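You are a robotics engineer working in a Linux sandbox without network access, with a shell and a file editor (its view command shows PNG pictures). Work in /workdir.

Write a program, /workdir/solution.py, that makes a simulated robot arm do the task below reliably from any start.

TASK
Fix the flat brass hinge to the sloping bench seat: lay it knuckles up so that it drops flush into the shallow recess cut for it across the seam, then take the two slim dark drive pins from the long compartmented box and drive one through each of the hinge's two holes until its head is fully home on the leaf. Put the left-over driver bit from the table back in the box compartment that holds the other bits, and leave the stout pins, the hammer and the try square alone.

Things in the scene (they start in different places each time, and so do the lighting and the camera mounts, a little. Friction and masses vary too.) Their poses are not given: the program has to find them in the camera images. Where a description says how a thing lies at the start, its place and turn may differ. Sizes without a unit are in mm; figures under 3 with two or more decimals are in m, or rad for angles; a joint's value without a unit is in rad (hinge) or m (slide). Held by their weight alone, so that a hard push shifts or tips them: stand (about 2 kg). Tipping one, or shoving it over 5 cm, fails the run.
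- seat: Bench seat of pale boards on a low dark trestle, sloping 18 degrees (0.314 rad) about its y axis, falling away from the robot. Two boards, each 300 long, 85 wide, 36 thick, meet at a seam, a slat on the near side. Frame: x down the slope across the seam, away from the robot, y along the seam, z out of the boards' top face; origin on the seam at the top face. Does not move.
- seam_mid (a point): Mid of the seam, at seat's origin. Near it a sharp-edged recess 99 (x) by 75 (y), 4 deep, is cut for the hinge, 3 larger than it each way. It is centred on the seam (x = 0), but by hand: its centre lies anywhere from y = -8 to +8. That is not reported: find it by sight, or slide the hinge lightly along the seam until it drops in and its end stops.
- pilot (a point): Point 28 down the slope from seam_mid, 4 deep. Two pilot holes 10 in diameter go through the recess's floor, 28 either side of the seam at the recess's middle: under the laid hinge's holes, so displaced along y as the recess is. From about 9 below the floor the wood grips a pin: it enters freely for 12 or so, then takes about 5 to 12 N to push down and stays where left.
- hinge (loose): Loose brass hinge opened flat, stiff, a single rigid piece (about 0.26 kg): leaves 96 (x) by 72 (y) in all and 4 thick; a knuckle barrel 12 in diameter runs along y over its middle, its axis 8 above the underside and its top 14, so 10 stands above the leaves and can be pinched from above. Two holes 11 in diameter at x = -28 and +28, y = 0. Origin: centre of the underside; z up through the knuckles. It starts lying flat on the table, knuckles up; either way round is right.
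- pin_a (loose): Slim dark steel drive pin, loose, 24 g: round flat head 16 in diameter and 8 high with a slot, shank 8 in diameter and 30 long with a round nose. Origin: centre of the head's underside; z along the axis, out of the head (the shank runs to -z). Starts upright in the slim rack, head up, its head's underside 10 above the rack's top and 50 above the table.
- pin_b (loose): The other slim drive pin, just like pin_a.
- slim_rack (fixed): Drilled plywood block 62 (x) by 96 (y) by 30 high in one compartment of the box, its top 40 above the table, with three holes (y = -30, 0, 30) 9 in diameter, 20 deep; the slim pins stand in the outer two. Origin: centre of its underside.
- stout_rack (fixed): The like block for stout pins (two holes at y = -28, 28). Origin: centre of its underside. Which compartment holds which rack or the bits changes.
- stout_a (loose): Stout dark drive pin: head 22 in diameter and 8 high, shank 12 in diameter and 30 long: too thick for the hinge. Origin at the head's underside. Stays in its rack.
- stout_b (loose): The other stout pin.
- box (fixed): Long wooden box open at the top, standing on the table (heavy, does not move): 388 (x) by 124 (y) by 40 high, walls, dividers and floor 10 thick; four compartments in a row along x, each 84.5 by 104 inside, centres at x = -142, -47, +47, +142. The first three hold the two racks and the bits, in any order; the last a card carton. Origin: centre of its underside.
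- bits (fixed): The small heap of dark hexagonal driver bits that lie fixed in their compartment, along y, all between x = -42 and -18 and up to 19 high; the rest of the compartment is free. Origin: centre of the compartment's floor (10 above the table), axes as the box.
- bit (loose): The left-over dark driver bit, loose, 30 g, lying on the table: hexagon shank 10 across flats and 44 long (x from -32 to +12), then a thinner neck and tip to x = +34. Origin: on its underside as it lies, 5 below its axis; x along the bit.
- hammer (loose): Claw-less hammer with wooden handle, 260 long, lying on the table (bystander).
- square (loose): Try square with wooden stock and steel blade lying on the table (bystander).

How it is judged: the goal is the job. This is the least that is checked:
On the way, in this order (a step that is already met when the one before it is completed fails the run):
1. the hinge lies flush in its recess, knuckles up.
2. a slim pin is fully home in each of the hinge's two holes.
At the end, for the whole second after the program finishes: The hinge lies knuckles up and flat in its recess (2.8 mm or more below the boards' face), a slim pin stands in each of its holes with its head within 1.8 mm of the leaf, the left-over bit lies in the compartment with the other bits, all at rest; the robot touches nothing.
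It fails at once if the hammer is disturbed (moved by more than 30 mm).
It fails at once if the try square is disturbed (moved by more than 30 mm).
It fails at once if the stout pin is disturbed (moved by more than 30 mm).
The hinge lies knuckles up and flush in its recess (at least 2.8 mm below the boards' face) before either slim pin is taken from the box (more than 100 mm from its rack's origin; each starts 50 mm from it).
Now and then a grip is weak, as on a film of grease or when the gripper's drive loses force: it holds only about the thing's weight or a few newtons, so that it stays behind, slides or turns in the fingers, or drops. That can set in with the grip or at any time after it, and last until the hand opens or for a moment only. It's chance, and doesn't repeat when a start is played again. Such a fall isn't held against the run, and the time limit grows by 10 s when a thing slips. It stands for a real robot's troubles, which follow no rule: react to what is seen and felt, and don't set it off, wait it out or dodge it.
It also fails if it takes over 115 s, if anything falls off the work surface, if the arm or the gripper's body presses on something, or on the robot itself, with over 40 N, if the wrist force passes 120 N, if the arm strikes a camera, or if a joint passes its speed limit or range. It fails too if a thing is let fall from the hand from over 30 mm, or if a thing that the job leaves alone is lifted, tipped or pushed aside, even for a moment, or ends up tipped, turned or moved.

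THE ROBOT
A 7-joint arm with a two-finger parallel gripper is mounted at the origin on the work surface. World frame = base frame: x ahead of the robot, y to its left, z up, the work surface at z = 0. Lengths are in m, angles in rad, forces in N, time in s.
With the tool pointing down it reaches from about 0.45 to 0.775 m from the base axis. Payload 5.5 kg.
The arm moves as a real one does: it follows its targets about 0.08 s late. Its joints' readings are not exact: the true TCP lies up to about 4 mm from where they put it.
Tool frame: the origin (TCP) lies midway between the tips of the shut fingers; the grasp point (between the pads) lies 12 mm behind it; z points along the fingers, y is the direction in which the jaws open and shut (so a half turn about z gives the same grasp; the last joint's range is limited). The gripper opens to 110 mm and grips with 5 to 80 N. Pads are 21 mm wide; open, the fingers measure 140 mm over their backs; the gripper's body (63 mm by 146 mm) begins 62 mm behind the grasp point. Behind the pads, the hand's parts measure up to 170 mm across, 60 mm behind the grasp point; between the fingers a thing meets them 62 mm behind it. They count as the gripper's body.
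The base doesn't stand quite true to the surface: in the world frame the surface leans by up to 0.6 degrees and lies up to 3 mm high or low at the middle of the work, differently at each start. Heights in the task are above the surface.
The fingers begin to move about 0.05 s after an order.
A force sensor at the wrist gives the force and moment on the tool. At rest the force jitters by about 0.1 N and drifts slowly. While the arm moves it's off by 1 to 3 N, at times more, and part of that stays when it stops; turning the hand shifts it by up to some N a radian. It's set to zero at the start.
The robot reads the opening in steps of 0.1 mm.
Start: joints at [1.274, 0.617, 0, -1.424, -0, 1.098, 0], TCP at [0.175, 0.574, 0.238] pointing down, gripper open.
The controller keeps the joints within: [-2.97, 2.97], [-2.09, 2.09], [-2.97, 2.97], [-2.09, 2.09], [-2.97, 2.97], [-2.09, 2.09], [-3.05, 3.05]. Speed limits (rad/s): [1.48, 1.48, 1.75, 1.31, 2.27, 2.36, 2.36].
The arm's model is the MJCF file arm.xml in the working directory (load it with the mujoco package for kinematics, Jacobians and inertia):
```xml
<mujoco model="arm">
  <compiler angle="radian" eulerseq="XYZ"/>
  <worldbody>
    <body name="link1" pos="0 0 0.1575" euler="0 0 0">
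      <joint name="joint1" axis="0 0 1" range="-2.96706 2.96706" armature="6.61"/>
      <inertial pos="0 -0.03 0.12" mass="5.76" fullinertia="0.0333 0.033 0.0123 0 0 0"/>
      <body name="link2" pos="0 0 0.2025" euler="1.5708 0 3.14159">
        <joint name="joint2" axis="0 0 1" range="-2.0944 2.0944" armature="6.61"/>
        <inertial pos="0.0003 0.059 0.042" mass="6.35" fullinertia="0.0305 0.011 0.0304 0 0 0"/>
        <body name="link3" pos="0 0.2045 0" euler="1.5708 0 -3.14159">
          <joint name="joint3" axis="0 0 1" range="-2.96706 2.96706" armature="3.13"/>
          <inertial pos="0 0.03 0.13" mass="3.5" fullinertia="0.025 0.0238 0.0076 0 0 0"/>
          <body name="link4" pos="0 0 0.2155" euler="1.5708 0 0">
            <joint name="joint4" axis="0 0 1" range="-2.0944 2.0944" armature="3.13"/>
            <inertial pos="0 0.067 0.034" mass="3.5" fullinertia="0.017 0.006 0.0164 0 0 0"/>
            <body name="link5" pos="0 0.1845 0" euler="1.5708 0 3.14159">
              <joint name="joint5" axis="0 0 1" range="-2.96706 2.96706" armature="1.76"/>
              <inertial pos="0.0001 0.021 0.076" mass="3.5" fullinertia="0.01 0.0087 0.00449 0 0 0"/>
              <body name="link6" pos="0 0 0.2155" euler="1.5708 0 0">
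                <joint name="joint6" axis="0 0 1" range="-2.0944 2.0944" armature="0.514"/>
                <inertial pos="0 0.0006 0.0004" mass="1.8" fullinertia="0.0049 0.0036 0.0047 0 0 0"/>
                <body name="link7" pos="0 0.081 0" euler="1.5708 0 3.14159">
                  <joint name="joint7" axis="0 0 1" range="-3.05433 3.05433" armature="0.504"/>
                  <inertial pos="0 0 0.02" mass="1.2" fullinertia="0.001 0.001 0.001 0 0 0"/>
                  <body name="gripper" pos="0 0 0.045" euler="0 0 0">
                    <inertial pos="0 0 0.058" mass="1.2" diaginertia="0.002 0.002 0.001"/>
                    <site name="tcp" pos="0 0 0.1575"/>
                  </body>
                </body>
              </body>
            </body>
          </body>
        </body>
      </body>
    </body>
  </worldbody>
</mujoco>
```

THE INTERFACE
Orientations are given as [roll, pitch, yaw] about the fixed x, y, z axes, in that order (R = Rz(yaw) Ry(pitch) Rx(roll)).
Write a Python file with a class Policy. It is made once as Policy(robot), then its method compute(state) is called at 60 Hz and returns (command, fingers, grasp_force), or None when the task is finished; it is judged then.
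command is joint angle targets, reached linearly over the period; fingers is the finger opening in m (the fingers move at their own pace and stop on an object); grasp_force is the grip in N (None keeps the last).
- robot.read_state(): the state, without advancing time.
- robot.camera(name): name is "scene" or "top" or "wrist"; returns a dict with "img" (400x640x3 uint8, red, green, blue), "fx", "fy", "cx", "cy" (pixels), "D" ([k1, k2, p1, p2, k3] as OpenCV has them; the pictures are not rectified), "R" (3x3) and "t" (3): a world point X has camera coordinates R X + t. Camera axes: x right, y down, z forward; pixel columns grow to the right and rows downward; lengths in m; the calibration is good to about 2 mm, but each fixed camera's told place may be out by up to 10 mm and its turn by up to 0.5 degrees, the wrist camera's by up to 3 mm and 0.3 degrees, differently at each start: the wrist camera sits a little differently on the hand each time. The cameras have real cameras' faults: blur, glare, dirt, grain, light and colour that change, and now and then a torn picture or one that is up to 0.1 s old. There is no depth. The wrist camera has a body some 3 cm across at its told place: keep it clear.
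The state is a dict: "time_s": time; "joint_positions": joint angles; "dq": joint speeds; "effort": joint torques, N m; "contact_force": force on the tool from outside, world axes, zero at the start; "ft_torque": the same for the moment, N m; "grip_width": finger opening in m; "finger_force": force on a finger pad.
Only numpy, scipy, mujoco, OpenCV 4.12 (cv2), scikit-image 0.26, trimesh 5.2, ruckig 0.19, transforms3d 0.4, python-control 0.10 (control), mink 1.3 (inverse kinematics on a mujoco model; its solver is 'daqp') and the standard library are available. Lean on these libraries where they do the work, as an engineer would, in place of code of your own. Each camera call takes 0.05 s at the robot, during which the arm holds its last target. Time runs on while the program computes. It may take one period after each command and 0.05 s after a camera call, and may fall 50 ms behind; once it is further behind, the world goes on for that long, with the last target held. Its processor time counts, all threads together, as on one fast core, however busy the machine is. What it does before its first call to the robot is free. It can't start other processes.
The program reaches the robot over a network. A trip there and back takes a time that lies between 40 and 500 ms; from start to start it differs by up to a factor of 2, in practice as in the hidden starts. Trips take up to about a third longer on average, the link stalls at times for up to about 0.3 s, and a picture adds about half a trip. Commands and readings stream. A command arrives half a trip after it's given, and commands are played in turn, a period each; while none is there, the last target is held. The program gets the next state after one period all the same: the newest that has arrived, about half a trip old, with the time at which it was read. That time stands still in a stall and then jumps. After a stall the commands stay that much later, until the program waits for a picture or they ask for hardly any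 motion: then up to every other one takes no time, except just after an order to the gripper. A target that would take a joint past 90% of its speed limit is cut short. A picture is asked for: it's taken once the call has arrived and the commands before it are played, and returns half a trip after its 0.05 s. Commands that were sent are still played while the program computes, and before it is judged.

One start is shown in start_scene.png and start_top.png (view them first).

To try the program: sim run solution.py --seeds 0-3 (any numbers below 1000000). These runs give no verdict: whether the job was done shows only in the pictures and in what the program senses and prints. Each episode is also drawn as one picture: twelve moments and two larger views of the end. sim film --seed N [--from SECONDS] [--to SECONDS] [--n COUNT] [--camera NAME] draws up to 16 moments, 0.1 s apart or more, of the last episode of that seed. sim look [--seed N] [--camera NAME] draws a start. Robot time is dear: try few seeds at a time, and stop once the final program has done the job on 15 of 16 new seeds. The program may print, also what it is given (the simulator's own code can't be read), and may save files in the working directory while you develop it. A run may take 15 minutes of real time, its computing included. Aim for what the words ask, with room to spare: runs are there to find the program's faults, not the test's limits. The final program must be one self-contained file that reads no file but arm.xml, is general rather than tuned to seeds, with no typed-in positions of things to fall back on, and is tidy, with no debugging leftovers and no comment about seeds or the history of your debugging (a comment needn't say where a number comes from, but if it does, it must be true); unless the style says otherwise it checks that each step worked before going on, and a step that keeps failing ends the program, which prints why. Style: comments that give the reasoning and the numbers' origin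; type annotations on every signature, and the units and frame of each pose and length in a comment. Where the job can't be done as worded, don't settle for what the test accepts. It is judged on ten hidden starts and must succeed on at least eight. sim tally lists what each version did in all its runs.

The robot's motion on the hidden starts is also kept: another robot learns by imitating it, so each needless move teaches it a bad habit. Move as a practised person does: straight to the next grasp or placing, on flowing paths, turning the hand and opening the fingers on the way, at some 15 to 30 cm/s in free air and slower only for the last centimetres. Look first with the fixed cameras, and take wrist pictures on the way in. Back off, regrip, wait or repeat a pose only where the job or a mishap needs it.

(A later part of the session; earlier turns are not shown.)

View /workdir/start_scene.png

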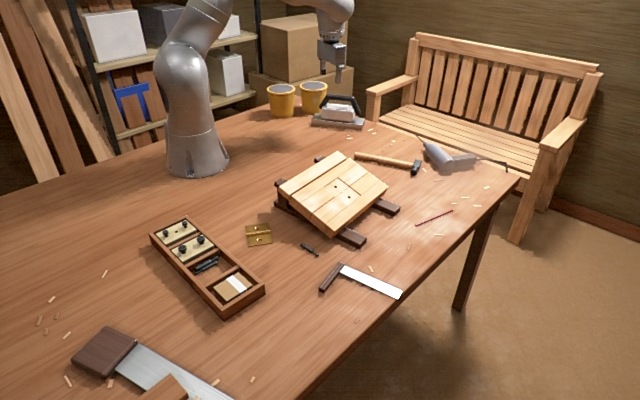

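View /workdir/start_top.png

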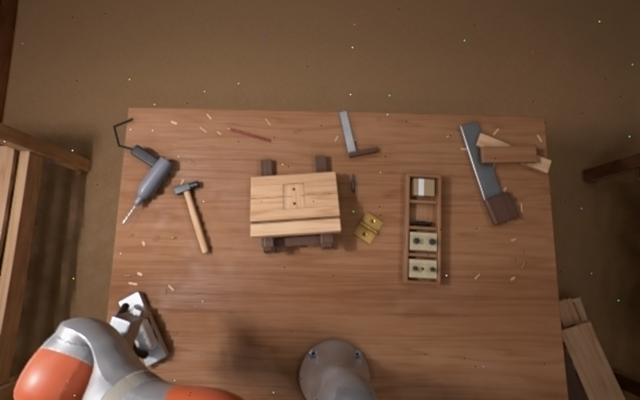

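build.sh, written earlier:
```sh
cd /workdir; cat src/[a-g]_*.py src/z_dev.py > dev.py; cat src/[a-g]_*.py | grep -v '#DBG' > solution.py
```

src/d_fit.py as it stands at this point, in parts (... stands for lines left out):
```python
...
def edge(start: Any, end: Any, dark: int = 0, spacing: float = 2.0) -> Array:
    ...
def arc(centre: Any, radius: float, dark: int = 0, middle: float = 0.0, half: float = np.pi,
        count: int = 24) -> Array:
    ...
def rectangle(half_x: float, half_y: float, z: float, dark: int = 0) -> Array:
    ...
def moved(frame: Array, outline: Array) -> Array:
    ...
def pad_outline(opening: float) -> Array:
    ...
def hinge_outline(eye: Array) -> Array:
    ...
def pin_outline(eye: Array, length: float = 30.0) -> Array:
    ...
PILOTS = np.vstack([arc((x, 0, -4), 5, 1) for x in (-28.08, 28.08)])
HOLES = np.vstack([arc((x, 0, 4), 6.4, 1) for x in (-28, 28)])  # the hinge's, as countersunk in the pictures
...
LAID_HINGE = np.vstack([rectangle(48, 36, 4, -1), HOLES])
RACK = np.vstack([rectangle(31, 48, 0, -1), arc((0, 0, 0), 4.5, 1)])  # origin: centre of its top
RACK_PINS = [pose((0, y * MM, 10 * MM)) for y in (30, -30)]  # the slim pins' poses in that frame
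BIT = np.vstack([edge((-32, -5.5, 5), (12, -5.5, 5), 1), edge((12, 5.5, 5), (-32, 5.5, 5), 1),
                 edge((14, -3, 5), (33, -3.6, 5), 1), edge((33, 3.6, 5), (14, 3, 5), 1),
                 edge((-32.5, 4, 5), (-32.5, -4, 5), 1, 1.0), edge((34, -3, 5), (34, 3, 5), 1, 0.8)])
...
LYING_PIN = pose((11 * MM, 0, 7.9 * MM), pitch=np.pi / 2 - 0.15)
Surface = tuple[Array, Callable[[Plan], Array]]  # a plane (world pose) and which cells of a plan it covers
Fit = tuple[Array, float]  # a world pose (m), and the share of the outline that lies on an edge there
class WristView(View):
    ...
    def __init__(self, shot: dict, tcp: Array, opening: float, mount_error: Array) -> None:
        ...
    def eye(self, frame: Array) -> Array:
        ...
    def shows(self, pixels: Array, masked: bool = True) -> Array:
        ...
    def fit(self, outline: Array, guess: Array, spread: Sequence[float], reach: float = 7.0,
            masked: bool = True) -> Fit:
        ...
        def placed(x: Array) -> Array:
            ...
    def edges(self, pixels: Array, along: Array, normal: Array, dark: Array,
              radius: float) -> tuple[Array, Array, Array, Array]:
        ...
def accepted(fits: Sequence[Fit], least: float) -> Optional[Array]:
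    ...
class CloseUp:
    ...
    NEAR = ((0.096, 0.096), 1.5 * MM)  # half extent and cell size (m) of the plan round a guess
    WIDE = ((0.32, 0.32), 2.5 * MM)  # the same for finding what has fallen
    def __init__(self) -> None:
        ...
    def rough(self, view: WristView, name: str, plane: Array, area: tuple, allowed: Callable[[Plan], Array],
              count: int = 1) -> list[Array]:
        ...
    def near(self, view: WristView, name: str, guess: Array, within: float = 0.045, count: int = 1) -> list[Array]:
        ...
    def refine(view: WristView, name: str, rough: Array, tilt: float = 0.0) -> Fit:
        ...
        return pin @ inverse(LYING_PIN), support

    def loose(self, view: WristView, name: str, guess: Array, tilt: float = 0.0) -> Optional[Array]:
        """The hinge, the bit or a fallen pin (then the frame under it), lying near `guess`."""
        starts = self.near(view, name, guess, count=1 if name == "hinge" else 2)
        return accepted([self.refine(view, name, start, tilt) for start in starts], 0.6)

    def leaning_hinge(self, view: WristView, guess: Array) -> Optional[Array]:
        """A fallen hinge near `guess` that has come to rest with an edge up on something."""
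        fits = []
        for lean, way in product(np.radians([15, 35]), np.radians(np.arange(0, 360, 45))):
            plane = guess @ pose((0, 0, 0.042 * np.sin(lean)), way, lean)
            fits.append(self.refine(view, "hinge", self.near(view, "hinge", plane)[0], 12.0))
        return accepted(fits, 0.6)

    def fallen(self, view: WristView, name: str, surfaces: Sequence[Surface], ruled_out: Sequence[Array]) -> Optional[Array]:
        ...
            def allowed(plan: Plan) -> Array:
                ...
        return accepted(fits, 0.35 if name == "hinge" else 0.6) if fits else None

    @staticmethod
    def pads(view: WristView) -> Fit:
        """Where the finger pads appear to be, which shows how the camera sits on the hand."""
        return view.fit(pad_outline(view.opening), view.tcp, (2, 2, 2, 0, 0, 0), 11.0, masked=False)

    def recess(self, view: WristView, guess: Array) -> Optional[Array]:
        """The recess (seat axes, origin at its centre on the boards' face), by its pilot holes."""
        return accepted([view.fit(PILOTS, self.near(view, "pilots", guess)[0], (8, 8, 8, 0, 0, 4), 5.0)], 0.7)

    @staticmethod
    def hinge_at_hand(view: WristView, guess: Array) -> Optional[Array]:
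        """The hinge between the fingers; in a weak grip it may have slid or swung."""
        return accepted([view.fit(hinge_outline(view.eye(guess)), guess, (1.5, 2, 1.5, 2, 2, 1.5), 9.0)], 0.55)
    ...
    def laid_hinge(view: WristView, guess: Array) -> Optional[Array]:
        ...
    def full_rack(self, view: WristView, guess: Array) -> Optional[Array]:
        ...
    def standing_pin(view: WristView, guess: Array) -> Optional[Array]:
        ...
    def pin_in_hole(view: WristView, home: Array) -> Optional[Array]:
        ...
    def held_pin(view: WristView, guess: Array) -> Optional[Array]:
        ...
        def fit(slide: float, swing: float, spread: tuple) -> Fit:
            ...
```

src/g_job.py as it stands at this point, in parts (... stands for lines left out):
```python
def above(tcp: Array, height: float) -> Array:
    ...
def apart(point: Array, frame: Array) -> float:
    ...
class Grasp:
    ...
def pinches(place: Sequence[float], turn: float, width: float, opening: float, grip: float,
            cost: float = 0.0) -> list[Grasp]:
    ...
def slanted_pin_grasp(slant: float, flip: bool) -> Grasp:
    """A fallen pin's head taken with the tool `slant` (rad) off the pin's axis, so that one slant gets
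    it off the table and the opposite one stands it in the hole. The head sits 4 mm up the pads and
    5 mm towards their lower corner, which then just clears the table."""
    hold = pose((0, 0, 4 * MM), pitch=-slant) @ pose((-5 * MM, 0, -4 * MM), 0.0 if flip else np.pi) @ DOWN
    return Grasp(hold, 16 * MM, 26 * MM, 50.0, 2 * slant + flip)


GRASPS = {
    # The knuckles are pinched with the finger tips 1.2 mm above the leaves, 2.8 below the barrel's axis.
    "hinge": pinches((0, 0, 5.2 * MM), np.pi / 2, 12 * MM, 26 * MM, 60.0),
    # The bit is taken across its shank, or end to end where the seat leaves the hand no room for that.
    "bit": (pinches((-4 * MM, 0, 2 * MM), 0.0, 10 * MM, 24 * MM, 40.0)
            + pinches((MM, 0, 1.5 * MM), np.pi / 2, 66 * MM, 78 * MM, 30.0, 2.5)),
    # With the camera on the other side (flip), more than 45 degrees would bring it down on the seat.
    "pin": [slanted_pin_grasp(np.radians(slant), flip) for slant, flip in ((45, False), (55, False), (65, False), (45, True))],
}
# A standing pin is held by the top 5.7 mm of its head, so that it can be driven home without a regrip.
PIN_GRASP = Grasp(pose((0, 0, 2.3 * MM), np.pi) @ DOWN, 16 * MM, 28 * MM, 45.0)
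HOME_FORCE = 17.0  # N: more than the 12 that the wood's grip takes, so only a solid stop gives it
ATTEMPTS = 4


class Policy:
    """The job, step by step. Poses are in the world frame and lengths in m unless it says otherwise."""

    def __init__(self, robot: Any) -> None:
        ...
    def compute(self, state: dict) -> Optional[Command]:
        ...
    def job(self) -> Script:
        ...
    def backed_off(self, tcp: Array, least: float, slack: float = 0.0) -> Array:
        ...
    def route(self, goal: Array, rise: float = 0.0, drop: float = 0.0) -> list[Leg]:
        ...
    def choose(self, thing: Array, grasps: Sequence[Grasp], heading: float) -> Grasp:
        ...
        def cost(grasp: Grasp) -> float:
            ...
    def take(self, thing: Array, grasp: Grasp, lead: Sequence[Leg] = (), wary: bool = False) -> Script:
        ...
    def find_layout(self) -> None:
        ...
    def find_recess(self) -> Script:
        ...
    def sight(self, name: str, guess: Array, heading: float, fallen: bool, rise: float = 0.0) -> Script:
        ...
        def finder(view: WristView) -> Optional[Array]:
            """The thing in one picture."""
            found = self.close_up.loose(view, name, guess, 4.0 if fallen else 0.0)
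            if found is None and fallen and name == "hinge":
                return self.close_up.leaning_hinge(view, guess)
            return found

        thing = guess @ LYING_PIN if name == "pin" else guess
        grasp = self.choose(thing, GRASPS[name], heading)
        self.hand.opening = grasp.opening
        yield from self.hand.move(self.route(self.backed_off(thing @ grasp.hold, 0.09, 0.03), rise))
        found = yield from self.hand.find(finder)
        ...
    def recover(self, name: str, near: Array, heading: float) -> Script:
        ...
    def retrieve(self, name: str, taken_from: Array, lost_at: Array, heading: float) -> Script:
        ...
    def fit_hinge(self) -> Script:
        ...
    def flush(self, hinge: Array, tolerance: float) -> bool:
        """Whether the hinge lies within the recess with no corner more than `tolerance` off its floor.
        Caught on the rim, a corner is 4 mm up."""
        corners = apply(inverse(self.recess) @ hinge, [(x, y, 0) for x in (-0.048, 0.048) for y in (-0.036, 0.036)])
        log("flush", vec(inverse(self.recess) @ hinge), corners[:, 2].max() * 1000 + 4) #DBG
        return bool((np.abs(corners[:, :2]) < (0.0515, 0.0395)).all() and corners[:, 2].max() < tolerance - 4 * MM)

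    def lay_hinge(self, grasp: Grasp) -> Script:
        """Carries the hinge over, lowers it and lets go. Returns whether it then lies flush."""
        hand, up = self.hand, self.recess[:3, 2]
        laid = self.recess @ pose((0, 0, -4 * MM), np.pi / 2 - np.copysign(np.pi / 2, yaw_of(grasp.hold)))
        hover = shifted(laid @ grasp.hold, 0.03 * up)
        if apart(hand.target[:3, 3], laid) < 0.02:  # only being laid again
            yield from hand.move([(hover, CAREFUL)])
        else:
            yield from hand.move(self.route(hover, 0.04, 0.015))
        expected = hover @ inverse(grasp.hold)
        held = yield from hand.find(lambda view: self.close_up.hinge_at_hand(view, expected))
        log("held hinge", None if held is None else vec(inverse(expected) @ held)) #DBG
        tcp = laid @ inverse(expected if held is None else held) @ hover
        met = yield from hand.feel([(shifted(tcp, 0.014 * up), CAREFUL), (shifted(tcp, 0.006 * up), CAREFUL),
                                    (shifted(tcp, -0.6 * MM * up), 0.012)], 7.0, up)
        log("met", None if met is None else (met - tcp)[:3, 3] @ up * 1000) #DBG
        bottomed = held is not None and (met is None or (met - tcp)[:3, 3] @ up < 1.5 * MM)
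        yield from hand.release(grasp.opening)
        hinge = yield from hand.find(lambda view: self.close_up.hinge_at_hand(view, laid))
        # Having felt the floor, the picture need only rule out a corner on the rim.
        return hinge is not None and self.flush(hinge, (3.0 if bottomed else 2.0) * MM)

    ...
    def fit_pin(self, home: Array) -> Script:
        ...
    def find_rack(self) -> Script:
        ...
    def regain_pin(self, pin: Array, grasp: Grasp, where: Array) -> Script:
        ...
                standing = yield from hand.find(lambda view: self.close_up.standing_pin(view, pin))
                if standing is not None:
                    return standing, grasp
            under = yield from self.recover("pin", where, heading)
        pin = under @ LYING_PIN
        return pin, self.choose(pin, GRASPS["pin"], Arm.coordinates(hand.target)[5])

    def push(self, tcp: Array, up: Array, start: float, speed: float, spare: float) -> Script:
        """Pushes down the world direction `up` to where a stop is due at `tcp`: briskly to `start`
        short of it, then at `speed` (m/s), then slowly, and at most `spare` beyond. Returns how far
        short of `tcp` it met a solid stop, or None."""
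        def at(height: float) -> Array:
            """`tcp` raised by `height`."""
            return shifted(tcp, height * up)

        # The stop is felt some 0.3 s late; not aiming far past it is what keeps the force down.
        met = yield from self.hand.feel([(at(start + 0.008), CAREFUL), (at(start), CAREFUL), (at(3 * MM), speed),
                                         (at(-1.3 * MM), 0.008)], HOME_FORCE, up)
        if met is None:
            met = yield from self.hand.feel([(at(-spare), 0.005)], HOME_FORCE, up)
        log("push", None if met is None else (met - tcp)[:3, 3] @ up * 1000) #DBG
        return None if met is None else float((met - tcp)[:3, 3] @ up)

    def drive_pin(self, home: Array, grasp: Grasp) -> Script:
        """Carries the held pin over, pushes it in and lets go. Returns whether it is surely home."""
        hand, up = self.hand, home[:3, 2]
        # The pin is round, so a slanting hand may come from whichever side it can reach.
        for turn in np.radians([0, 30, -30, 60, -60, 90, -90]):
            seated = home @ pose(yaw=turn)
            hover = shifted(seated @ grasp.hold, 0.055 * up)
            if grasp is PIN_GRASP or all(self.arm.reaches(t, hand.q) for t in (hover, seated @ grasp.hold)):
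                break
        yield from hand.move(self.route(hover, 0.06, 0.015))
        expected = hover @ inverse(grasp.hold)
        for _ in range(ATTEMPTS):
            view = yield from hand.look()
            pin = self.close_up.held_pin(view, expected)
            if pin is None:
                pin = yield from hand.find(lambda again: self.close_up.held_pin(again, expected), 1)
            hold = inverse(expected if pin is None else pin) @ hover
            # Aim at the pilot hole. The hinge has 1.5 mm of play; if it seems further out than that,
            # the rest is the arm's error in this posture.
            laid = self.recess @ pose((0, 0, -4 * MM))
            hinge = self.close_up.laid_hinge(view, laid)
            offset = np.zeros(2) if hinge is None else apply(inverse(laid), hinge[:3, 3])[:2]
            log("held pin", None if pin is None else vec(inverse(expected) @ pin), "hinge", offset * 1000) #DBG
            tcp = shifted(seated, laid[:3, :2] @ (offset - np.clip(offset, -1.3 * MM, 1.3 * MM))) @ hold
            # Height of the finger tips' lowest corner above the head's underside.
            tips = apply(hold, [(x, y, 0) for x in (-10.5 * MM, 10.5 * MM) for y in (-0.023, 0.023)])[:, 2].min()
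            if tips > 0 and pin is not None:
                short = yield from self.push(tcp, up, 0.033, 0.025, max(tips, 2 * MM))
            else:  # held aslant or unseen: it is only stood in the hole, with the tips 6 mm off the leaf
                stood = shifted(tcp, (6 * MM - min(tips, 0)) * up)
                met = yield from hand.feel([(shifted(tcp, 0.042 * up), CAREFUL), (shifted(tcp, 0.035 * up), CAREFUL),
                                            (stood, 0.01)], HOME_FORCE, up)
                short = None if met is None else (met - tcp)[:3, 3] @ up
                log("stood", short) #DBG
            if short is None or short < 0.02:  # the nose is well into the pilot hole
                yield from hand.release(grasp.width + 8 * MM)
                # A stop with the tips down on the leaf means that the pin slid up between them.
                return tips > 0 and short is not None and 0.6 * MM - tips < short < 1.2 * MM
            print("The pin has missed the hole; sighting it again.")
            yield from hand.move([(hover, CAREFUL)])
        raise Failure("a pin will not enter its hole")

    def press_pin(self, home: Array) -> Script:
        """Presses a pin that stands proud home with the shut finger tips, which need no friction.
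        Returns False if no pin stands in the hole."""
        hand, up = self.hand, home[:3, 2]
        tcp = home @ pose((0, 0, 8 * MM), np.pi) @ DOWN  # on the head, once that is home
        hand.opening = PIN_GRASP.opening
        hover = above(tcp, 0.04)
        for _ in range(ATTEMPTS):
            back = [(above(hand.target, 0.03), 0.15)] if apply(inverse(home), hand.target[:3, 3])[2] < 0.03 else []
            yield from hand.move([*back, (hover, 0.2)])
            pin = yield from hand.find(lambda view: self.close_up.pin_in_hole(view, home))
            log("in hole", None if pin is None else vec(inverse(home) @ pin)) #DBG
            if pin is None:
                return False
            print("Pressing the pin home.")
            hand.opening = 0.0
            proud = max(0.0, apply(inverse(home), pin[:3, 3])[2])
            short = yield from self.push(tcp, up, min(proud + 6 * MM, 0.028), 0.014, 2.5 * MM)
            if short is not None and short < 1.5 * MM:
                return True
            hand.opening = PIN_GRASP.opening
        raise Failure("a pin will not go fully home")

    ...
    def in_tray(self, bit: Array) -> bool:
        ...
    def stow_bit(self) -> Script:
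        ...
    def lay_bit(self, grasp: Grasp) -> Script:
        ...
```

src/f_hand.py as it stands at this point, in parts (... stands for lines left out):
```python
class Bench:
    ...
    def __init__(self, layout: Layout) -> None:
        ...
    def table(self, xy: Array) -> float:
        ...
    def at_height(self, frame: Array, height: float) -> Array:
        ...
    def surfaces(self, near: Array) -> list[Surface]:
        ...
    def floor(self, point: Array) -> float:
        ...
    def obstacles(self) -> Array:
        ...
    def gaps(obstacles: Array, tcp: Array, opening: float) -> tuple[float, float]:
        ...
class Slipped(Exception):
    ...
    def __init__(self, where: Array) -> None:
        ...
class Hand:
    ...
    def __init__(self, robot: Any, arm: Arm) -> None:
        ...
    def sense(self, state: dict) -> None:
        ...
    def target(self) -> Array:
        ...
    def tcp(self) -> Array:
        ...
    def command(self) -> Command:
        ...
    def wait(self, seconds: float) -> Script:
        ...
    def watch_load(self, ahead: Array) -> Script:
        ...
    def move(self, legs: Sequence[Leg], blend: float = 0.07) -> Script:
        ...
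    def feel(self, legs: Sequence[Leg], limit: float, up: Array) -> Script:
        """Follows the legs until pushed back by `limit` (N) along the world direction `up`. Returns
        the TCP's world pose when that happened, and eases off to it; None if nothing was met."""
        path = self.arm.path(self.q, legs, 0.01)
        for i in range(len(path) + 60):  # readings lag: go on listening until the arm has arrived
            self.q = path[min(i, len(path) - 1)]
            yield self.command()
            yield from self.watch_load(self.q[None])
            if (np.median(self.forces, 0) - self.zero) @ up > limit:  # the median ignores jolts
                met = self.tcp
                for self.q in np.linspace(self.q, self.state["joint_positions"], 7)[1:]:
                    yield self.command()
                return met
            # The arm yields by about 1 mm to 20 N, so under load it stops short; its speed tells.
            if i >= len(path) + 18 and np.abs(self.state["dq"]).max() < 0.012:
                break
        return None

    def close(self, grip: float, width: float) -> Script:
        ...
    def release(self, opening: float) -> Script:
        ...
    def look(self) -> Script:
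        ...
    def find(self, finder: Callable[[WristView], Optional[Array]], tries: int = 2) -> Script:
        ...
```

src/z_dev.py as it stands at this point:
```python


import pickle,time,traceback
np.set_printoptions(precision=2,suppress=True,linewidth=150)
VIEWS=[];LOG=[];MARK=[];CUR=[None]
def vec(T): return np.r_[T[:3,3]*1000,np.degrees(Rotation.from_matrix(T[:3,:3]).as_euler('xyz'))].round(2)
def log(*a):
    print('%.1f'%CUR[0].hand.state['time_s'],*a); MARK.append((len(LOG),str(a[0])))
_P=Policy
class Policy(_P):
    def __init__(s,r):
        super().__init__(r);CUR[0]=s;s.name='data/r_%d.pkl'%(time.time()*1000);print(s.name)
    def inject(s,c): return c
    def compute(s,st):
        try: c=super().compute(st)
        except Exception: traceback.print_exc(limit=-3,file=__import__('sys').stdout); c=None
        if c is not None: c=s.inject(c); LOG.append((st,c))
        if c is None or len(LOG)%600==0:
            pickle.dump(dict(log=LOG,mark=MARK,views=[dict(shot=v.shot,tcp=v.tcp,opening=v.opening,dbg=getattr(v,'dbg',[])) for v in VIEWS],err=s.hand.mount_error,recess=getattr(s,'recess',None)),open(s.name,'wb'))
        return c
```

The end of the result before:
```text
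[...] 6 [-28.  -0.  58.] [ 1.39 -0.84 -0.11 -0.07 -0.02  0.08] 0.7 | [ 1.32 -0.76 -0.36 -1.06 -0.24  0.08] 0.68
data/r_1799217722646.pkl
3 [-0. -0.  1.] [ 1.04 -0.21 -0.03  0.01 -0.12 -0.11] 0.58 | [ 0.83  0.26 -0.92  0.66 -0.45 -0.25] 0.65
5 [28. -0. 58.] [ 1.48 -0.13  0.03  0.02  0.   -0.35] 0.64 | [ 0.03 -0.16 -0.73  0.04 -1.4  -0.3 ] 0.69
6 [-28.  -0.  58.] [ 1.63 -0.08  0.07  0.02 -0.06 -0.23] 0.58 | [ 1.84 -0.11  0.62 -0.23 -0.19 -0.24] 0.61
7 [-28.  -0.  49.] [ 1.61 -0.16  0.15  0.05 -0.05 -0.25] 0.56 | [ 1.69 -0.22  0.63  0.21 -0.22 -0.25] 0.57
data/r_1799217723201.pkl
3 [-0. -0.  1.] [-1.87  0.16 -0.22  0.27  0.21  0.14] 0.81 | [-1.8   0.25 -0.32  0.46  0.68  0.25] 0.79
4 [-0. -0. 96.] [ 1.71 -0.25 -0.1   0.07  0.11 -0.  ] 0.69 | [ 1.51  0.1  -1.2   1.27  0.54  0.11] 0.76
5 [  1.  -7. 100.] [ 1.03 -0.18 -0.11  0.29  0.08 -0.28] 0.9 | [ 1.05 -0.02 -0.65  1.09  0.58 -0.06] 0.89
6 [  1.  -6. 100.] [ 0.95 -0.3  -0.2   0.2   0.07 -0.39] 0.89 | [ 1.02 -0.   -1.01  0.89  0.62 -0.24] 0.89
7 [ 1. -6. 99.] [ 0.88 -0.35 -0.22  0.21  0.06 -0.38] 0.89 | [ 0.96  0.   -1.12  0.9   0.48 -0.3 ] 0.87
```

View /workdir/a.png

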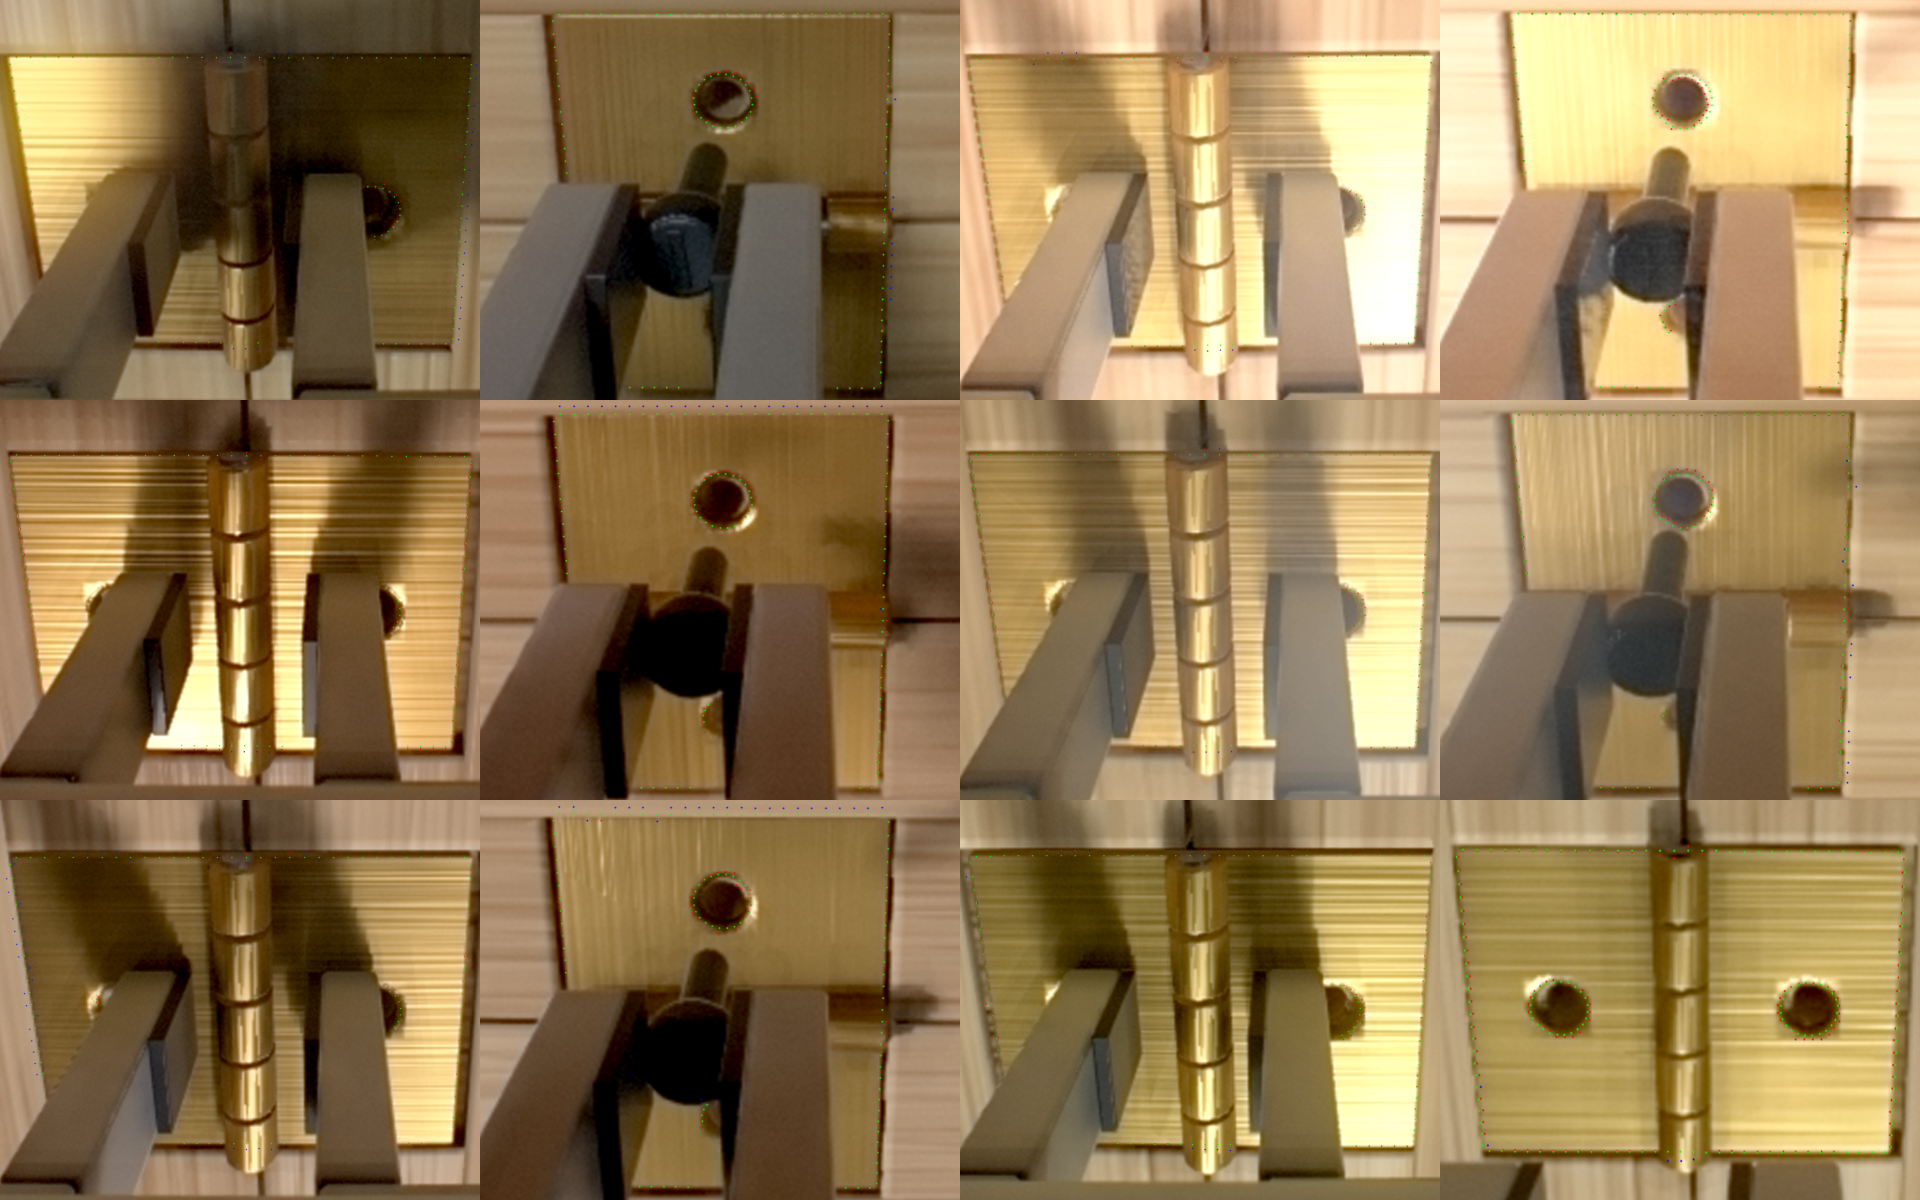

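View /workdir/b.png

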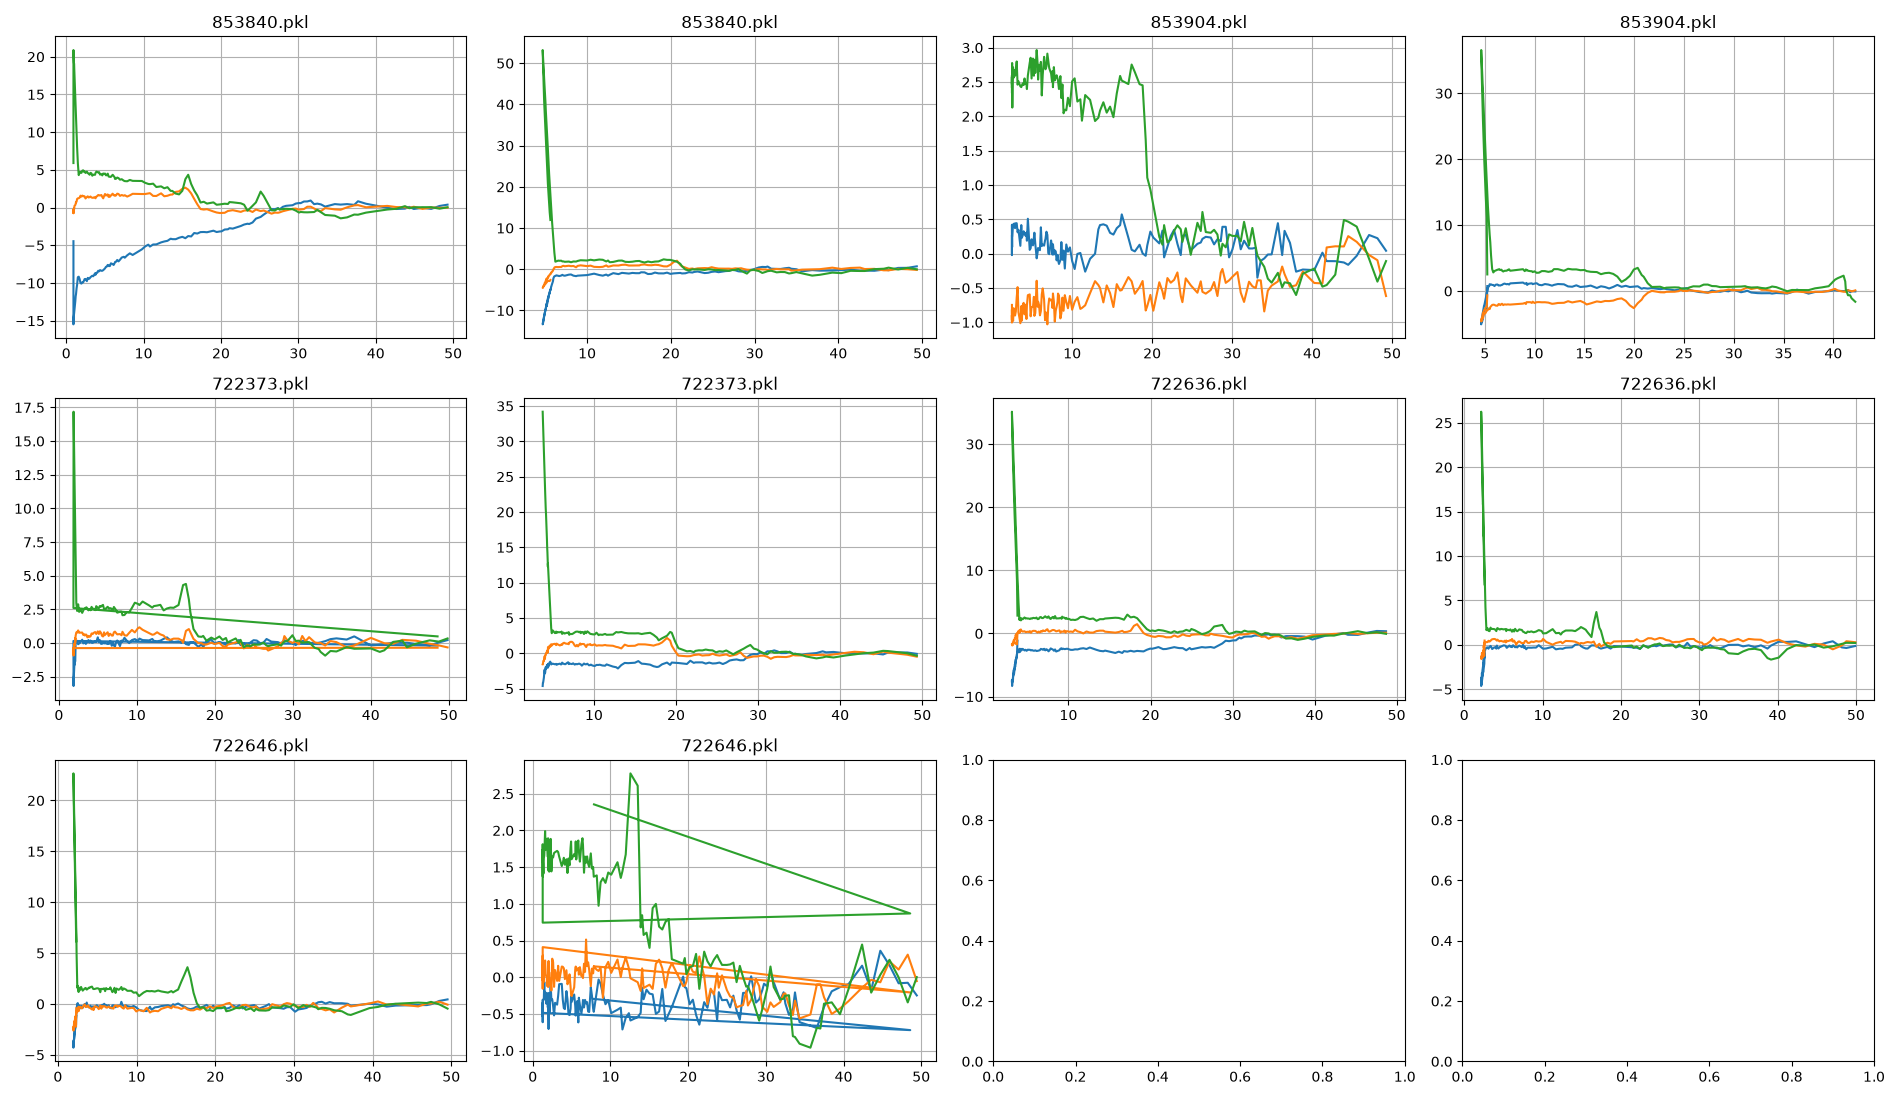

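```bash
cd /workdir; cat > ed.py <<'E'
def sub(f,a,b):
    f='/workdir/src/'+f; s=open(f).read(); assert a in s,(f,a); open(f,'w').write(s.replace(a,b))
E
python - <<'E'
from ed import sub
f='d_fit.py'
sub(f,'''guess: Array) -> Optional[Array]:
        """The hinge lying in its recess."""
        return accepted([view.fit(hinge_outline(view.eye(guess)), guess, (1.5, 1.5, 0.7, 0, 0, 1), 6.0)], 0.5)''',
'''recess: Array, flush: bool) -> Optional[Array]:
        """The hinge in its recess; unless it is known to be `flush`, it may be caught on the rim."""
        spread = (1.5, 1.5, 0.5, 0.4, 0.4, 1) if flush else (2, 2, 2, 2, 2, 1.5)
        return accepted([view.fit(LAID_HINGE, recess @ pose((0, 0, -4 * MM)), spread, 9.0)], 0.5)''')
f='g_job.py'
sub(f,"self.close_up.laid_hinge(view, laid)","self.close_up.laid_hinge(view, self.recess, True)")
sub(f,'''self.close_up.hinge_at_hand(view, laid))''','''self.close_up.laid_hinge(view, self.recess, False))''')
sub(f,'''            found = self.close_up.loose(view, name, guess, 4.0 if fallen else 0.0)
            if found is None and fallen and name == "hinge":
                return self.close_up.leaning_hinge(view, guess)
            return found
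''','''            found = self.close_up.loose(view, name, guess, 4.0 if fallen else 0.0)
            if name != "hinge" or not fallen:
                return found
            if found is None:
                return self.close_up.leaning_hinge(view, guess)
            if apart(found[:3, 3], self.recess) < 6 * MM:  # the recess's edges may have passed for its own
                laid = self.close_up.laid_hinge(view, self.recess, False)
                return found if laid is None else laid
            return found
''')
sub(f,"(0.0515, 0.0395)","(0.052, 0.04)")
sub(f,"tips 1.2 mm above the leaves, 2.8 below","tips 1.4 mm above the leaves, 2.6 below")
sub(f,"5.2 * MM), np.pi / 2","5.4 * MM), np.pi / 2")
sub(f,"-0.6 * MM * up","-0.3 * MM * up")
sub(f,'''        # The stop is felt some 0.3 s late; not aiming far past it is what keeps the force down.
        met = yield from self.hand.feel([(at(start + 0.008), CAREFUL), (at(start), CAREFUL), (at(3 * MM), speed),
                                         (at(-1.3 * MM), 0.008)], HOME_FORCE, up)
        if met is None:
            met = yield from self.hand.feel([(at(-spare), 0.005)], HOME_FORCE, up)
''','''        # The stop is felt some 0.35 s late and the arm yields 1 mm to 10 or 20 N, so the closing
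        # 4 mm/s add up to 30 N.
        met = yield from self.hand.feel([(at(start + 0.008), CAREFUL), (at(start), CAREFUL), (at(3 * MM), speed),
                                         (at(0), 0.009), (at(-3 * MM), 0.004)], HOME_FORCE, up)
''')
sub(f,", speed: float, spare: float)",", speed: float)")
sub(f,"and at most `spare` beyond","and at most 3 mm beyond")
sub(f,"0.025, max(tips, 2 * MM))","0.025)")
sub(f,"0.014, 2.5 * MM)","0.014)")
sub(f,"HOME_FORCE = 17.0","HOME_FORCE = 15.0")
sub('f_hand.py',"yields by about 1 mm to 20 N, so under load it stops short; its speed tells.","yields under load and stops short, so only its speed tells that it has arrived.")
sub('z_dev.py','''    def inject(s,c): return c
''','''        s.plan=None;s.n=0;s.k=0;s.prev=1
        import os,glob
        for f in sorted(glob.glob('inj/*.todo')):
            try: os.rename(f,f[:-5]+'.done')
            except OSError: continue
            s.plan=eval(open(f[:-5]+'.done').read());print('INJECT',s.plan);break
    def inject(s,c):
        # plan: {nth grasp: seconds after it}
        if s.hand.held_width>0 and s.prev==0: s.n+=1;s.k=0
        s.prev=s.hand.held_width;s.k+=1
        if s.plan and s.n in s.plan and 0<=s.k-s.plan[s.n]*60<15 and s.hand.held_width>0: return (c[0],s.hand.held_width/.55+.004,c[2])
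        return c
''')
E
mkdir -p inj; cat > inj.sh <<'E'
rm -f inj/*; i=0; for p in "$@"; do echo "$p" > inj/$i.todo; i=$((i+1)); done
E
sh inj.sh "{1:0.9}" "{2:1.5}" "{1:0.3,3:0.4,6:0.9}" "{2:2.6}"; sh build.sh; sim run dev.py --seeds 6-9 | grep -v -E "fit (standing_pin|recess|full_rack|laid)"
```

```text
seed 6: ran (57.12 s, 0.48 s of it while the program computed)
  peaks (forces smoothed over 0.04 s; joint_speed as a share of its limit): {'wrist_N': 38.97, 'joint_speed': 0.7}
  printed:
    data/r_1799217957178.pkl
    INJECT {2: 1.5}
    3.9 mount [-0.15  1.09  1.27] 0.95 recess [623.81 216.48  76.73]
    3.9 grasp 0.0 0.012 [29.2  94.93]
         fit loose [0.85]
    6.1 sight hinge (array([543.81, -63.54,   0.07,   0.  ,   0.  , -30.18]), array([ 1.32,  5.33,  3.34,  0.  ,  0.  , -0.18]))
    6.1 grasp 0.0 0.012 [35.25 94.62]
         fit hinge_at_hand [0.7]
    10.1 held hinge [-0.35  0.07 -0.35 -0.33  0.1  -0.03]
    11.6 met 0.24362481365012523
    12.2 flush [ 1.81 -1.99 -0.85 -0.41  0.39  0.24] 3.731149506465384
    The hinge does not lie flush; laying it again.
    12.2 grasp 0.0 0.012 [57.   68.57]
         fit loose [0.76]
    13.4 sight hinge (array([623.6 , 216.61,  71.72,   0.2 ,  18.38,  11.41]), array([ 1.37,  0.18, -4.82,  0.38,  0.39,  0.15]))
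    13.4 flush [ 1.37  0.18 -4.82  0.38  0.39  0.15] -0.2531132383606707
    16.8 rack [-4.44 -2.06 -1.94  0.    0.   -0.4 ] [-3.27  0.07 -0.31]
    At 20.1 s the load slipped from the fingers.
         fit fallen [0.97, 0.16, 0.37, 0.38, 0.13, 0.35, 0.28, 0.38, 0.36, 0.44, 0.38, 0.42]
    21.6 fallen [587.96 -70.33  -1.36   0.61  -0.49  46.2 ]
    21.6 grasp 1.92 0.016 [11.47 33.55]
         fit loose [1.0, 0.39]
    23.5 sight pin (array([586.47, -71.17,  -1.67,   0.52,   0.32,  46.82]), array([-1.63,  0.48, -0.3 , -0.08,  0.82,  0.61]))
    23.5 grasp 1.92 0.016 [11.32 32.83]
         fit held_pin [0.66, 0.66]
    28.8 held pin [-0.17  0.03 -0.94 -0.11 -0.77  0.  ] hinge [0. 0.]
    31.4 stood None
         fit pin_in_hole [0.53, 0.75, 0.42, 0.45, 0.38]
    34.1 in hole [ 1.86  1.75  0.18 -0.7   0.49  0.  ]
    Pressing the pin home.
    35.1 push 8.254456699789058
         fit pin_in_hole [0.7, 0.68, 0.45, 0.25, 0.33]
    36.0 in hole [ 0.11  0.03 -2.02 -0.05  0.16  0.  ]
    Pressing the pin home.
    37.7 push 0.42459084514725715
         fit held_pin [0.83, 0.83]
    45.1 held pin [-0.15 -0.06 -0.09  0.09  0.62  0.  ] hinge [1.77 0.18]
    47.6 push 0.4718717295872245
    47.7 grasp 0.0 0.01 [66.73 97.56]
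         fit loose [0.95, 0.65]
    50.1 sight bit (array([688.52, -59.86,  -1.16,   0.  ,   0.  , -57.02]), array([ 2.53, -3.24,  0.24,  0.  ,  0.  ,  2.98]))
    50.1 grasp 0.0 0.01 [63.55 93.89]
         fit <lambda> [0.82]
    55.7 stowed [ 0.69  0.59  0.02  0.    0.   -0.05]
    Done: hinge laid, both pins home, bit put away.
seed 7: ran (55.34 s, 0.72 s of it while the program computed)
  peaks (forces smoothed over 0.04 s; joint_speed as a share of its limit): {'wrist_N': 42.25, 'joint_speed': 0.7}
  printed:
    data/r_1799217957131.pkl
    INJECT {1: 0.9}
    3.7 mount [-0.27 -0.57 -0.12] 0.99 recess [633.01 168.01  77.05]
    3.7 grasp 0.0 0.012 [50.54 48.25]
         fit loose [0.89]
    5.9 sight hinge (array([ 519.71, -126.55,   -3.15,    0.  ,    0.  ,  -27.76]), array([ 1.44,  1.93, -0.2 ,  0.  ,  0.  ,  2.24]))
    5.9 grasp 0.0 0.012 [55.81 47.36]
    At 8.5 s the load slipped from the fingers.
         fit fallen [0.94, 0.36, 0.39, 0.4, 0.46, 0.49, 0.67, 0.39, 0.72, 0.8, 0.38, 0.44]
    10.5 fallen [ 532.52 -102.98   -0.74   -0.99   -1.34  -25.19]
    10.5 grasp 0.0 0.012 [31.79 65.41]
         fit loose [0.93]
    13.0 sight hinge (array([ 532.16, -102.34,   -3.21,    1.16,    0.12,  -25.37]), array([-0.65,  0.47, -2.45,  2.15,  1.47, -0.16]))
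    13.0 flush [ -51.91 -276.92 -101.58    7.91  -16.6   -22.13] -79.1276394717423
    13.0 grasp 0.0 0.012 [35.68 64.76]
         fit hinge_at_hand [0.81]
    18.1 held hinge [ 0.02  0.05 -0.32 -0.39 -0.11 -0.01]
    19.5 met None
    20.1 flush [ 2.   -1.17 -1.7  -0.9  -0.12 -0.04] 2.9720522143909696
    23.1 rack [-0.16 -1.34 -1.74  0.    0.    0.2 ] [-2.95 -3.15 -4.96]
         fit held_pin [0.83, 0.81]
    27.6 held pin [-0.08 -0.04 -0.38  0.62  0.09  0.  ] hinge [ 2.57 -0.2 ]
    30.4 push -0.6695060601179734
         fit held_pin [0.58, 0.53]
         fit held_pin [0.57, 0.69, 0.9, 0.93, 0.65, 0.42, 0.96]
    37.5 held pin [-1.51 -0.23 -0.01  0.14 29.92  0.  ] hinge [ 1.85 -0.01]
    39.9 stood 0.02255872851267169
    The pin has missed the hole; sighting it again.
         fit held_pin [0.6, 0.53]
    41.2 held pin [ 0.18 -0.02 -1.46  0.53 -0.32  0.  ] hinge [ 2.06 -0.11]
    44.1 push -0.5740897988022233
    44.2 grasp 3.06 0.066 [12.28 77.87]
         fit loose [0.82, 0.62]
    46.5 sight bit (array([605.83, -38.97,  -3.21,   0.  ,   0.  , -17.34]), array([-4.1 , -0.08,  0.19,  0.  ,  0.  ,  2.66]))
    46.5 grasp 3.06 0.066 [14.74 81.31]
         fit <lambda> [0.81]
    53.9 stowed [ 0.92  0.22 -0.05  0.    0.   -0.07]
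    Done: hinge laid, both pins home, bit put away.
seed 8: ran (45.2 s, 0.2 s of it while the program computed)
  peaks (forces smoothed over 0.04 s; joint_speed as a share of its limit): {'wrist_N': 25.13, 'joint_speed': 0.7}
  printed:
    data/r_1799217957837.pkl
    INJECT {2: 2.6}
    3.8 mount [-0.79 -0.89 -0.51] 1.0 recess [632.22 196.56  74.39]
    3.8 grasp 0.0 0.012 [55.79 26.18]
         fit loose [0.84]
    6.2 sight hinge (array([ 481.68, -165.26,   -3.49,    0.  ,    0.  ,   16.87]), array([3.5 , 6.56, 2.12, 0.  , 0.  , 1.87]))
    6.2 grasp 0.0 0.012 [53.38 25.46]
         fit hinge_at_hand [0.84]
    10.4 held hinge [-0.01  0.13  1.09  0.17  0.71 -0.01]
    11.9 met None
    12.4 flush [-1.57  0.39 -4.66  0.52  0.52  0.25] 0.10655968480970435
    15.8 rack [ 0.46 -1.7   1.85  0.    0.   -0.28] [-5.61 -3.49 -0.99]
    At 17.6 s the load slipped from the fingers.
         fit held_pin [0.79, 0.79]
    23.2 held pin [-0.16 -0.09 -0.24  0.88  0.47 -0.  ] hinge [ 1.07 -0.37]
    25.8 push -0.19746657436517034
         fit held_pin [0.86, 0.86]
    33.5 held pin [-0.07 -0.05 -0.41  0.37  0.42 -0.  ] hinge [ 2.03 -0.35]
    36.0 push 0.20193214789310537
    36.2 grasp 0.0 0.01 [51.13 66.8 ]
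         fit loose [0.89, 0.56]
    38.6 sight bit (array([ 610.8 , -141.91,   -3.37,    0.  ,    0.  ,  -17.06]), array([1.23, 1.35, 0.08, 0.  , 0.  , 2.94]))
    38.6 grasp 0.0 0.01 [53.65 71.67]
         fit <lambda> [0.9]
    43.8 stowed [ 0.17  0.26  0.07  0.    0.   -0.18]
    Done: hinge laid, both pins home, bit put away.
seed 9: ran (44.58 s, 0.16 s of it while the program computed)
  peaks (forces smoothed over 0.04 s; joint_speed as a share of its limit): {'wrist_N': 32.23, 'joint_speed': 0.69}
  printed:
    data/r_1799217957563.pkl
    INJECT {1: 0.3, 3: 0.4, 6: 0.9}
    3.5 mount [-0.2   1.45 -0.24] 1.0 recess [579.58 238.12  73.44]
    3.5 grasp 0.0 0.012 [ 61.85 123.96]
         fit loose [0.88]
    5.7 sight hinge (array([491.9 , -58.73,  -3.02,   0.  ,   0.  , -12.27]), array([-5.66, -7.32,  3.54,  0.  ,  0.  , -2.27]))
    5.7 grasp 0.0 0.012 [ 61.6  121.31]
         fit hinge_at_hand [0.7]
    9.6 held hinge [-0.02  0.21 -4.47 -0.39  0.98 -0.14]
    10.9 met -0.06537749820036208
    11.6 flush [ 1.34  0.43 -4.68 -0.09  0.44  0.16] -0.2501154700954027
    14.8 rack [ 0.55 -0.26 -0.24  0.    0.   -0.49] [-6.56 -3.02 -1.73]
         fit held_pin [0.81, 0.79]
    19.2 held pin [-0.22 -0.11  0.01  0.28  0.57  0.  ] hinge [ 1.74 -0.08]
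    21.9 push -0.08396845107070772
    At 26.8 s the load slipped from the fingers.
         fit held_pin [0.74, 0.74]
    32.4 held pin [-0.28 -0.28  0.04 -2.02  1.17 -0.  ] hinge [1.62 0.09]
    34.9 push 0.5076506091118571
    35.1 grasp 0.0 0.01 [ 53.42 122.6 ]
         fit loose [0.84, 0.64]
    37.5 sight bit (array([653.21, -53.78,  -3.93,   0.  ,   0.  , -20.71]), array([-1.64,  4.66,  0.08,  0.  ,  0.  , -0.71]))
    37.5 grasp 0.0 0.01 [ 48.89 118.2 ]
         fit <lambda> [0.9]
    43.1 stowed [-0.28  0.46  0.08  0.    0.    0.3 ]
    Done: hinge laid, both pins home, bit put away.
seed 6 drawn, picture: /workdir/pics/film_22_6.png
seed 7 drawn, picture: /workdir/pics/film_22_7.png
seed 8 drawn, picture: /workdir/pics/film_22_8.png
seed 9 drawn, picture: /workdir/pics/film_22_9.png
4 run
```

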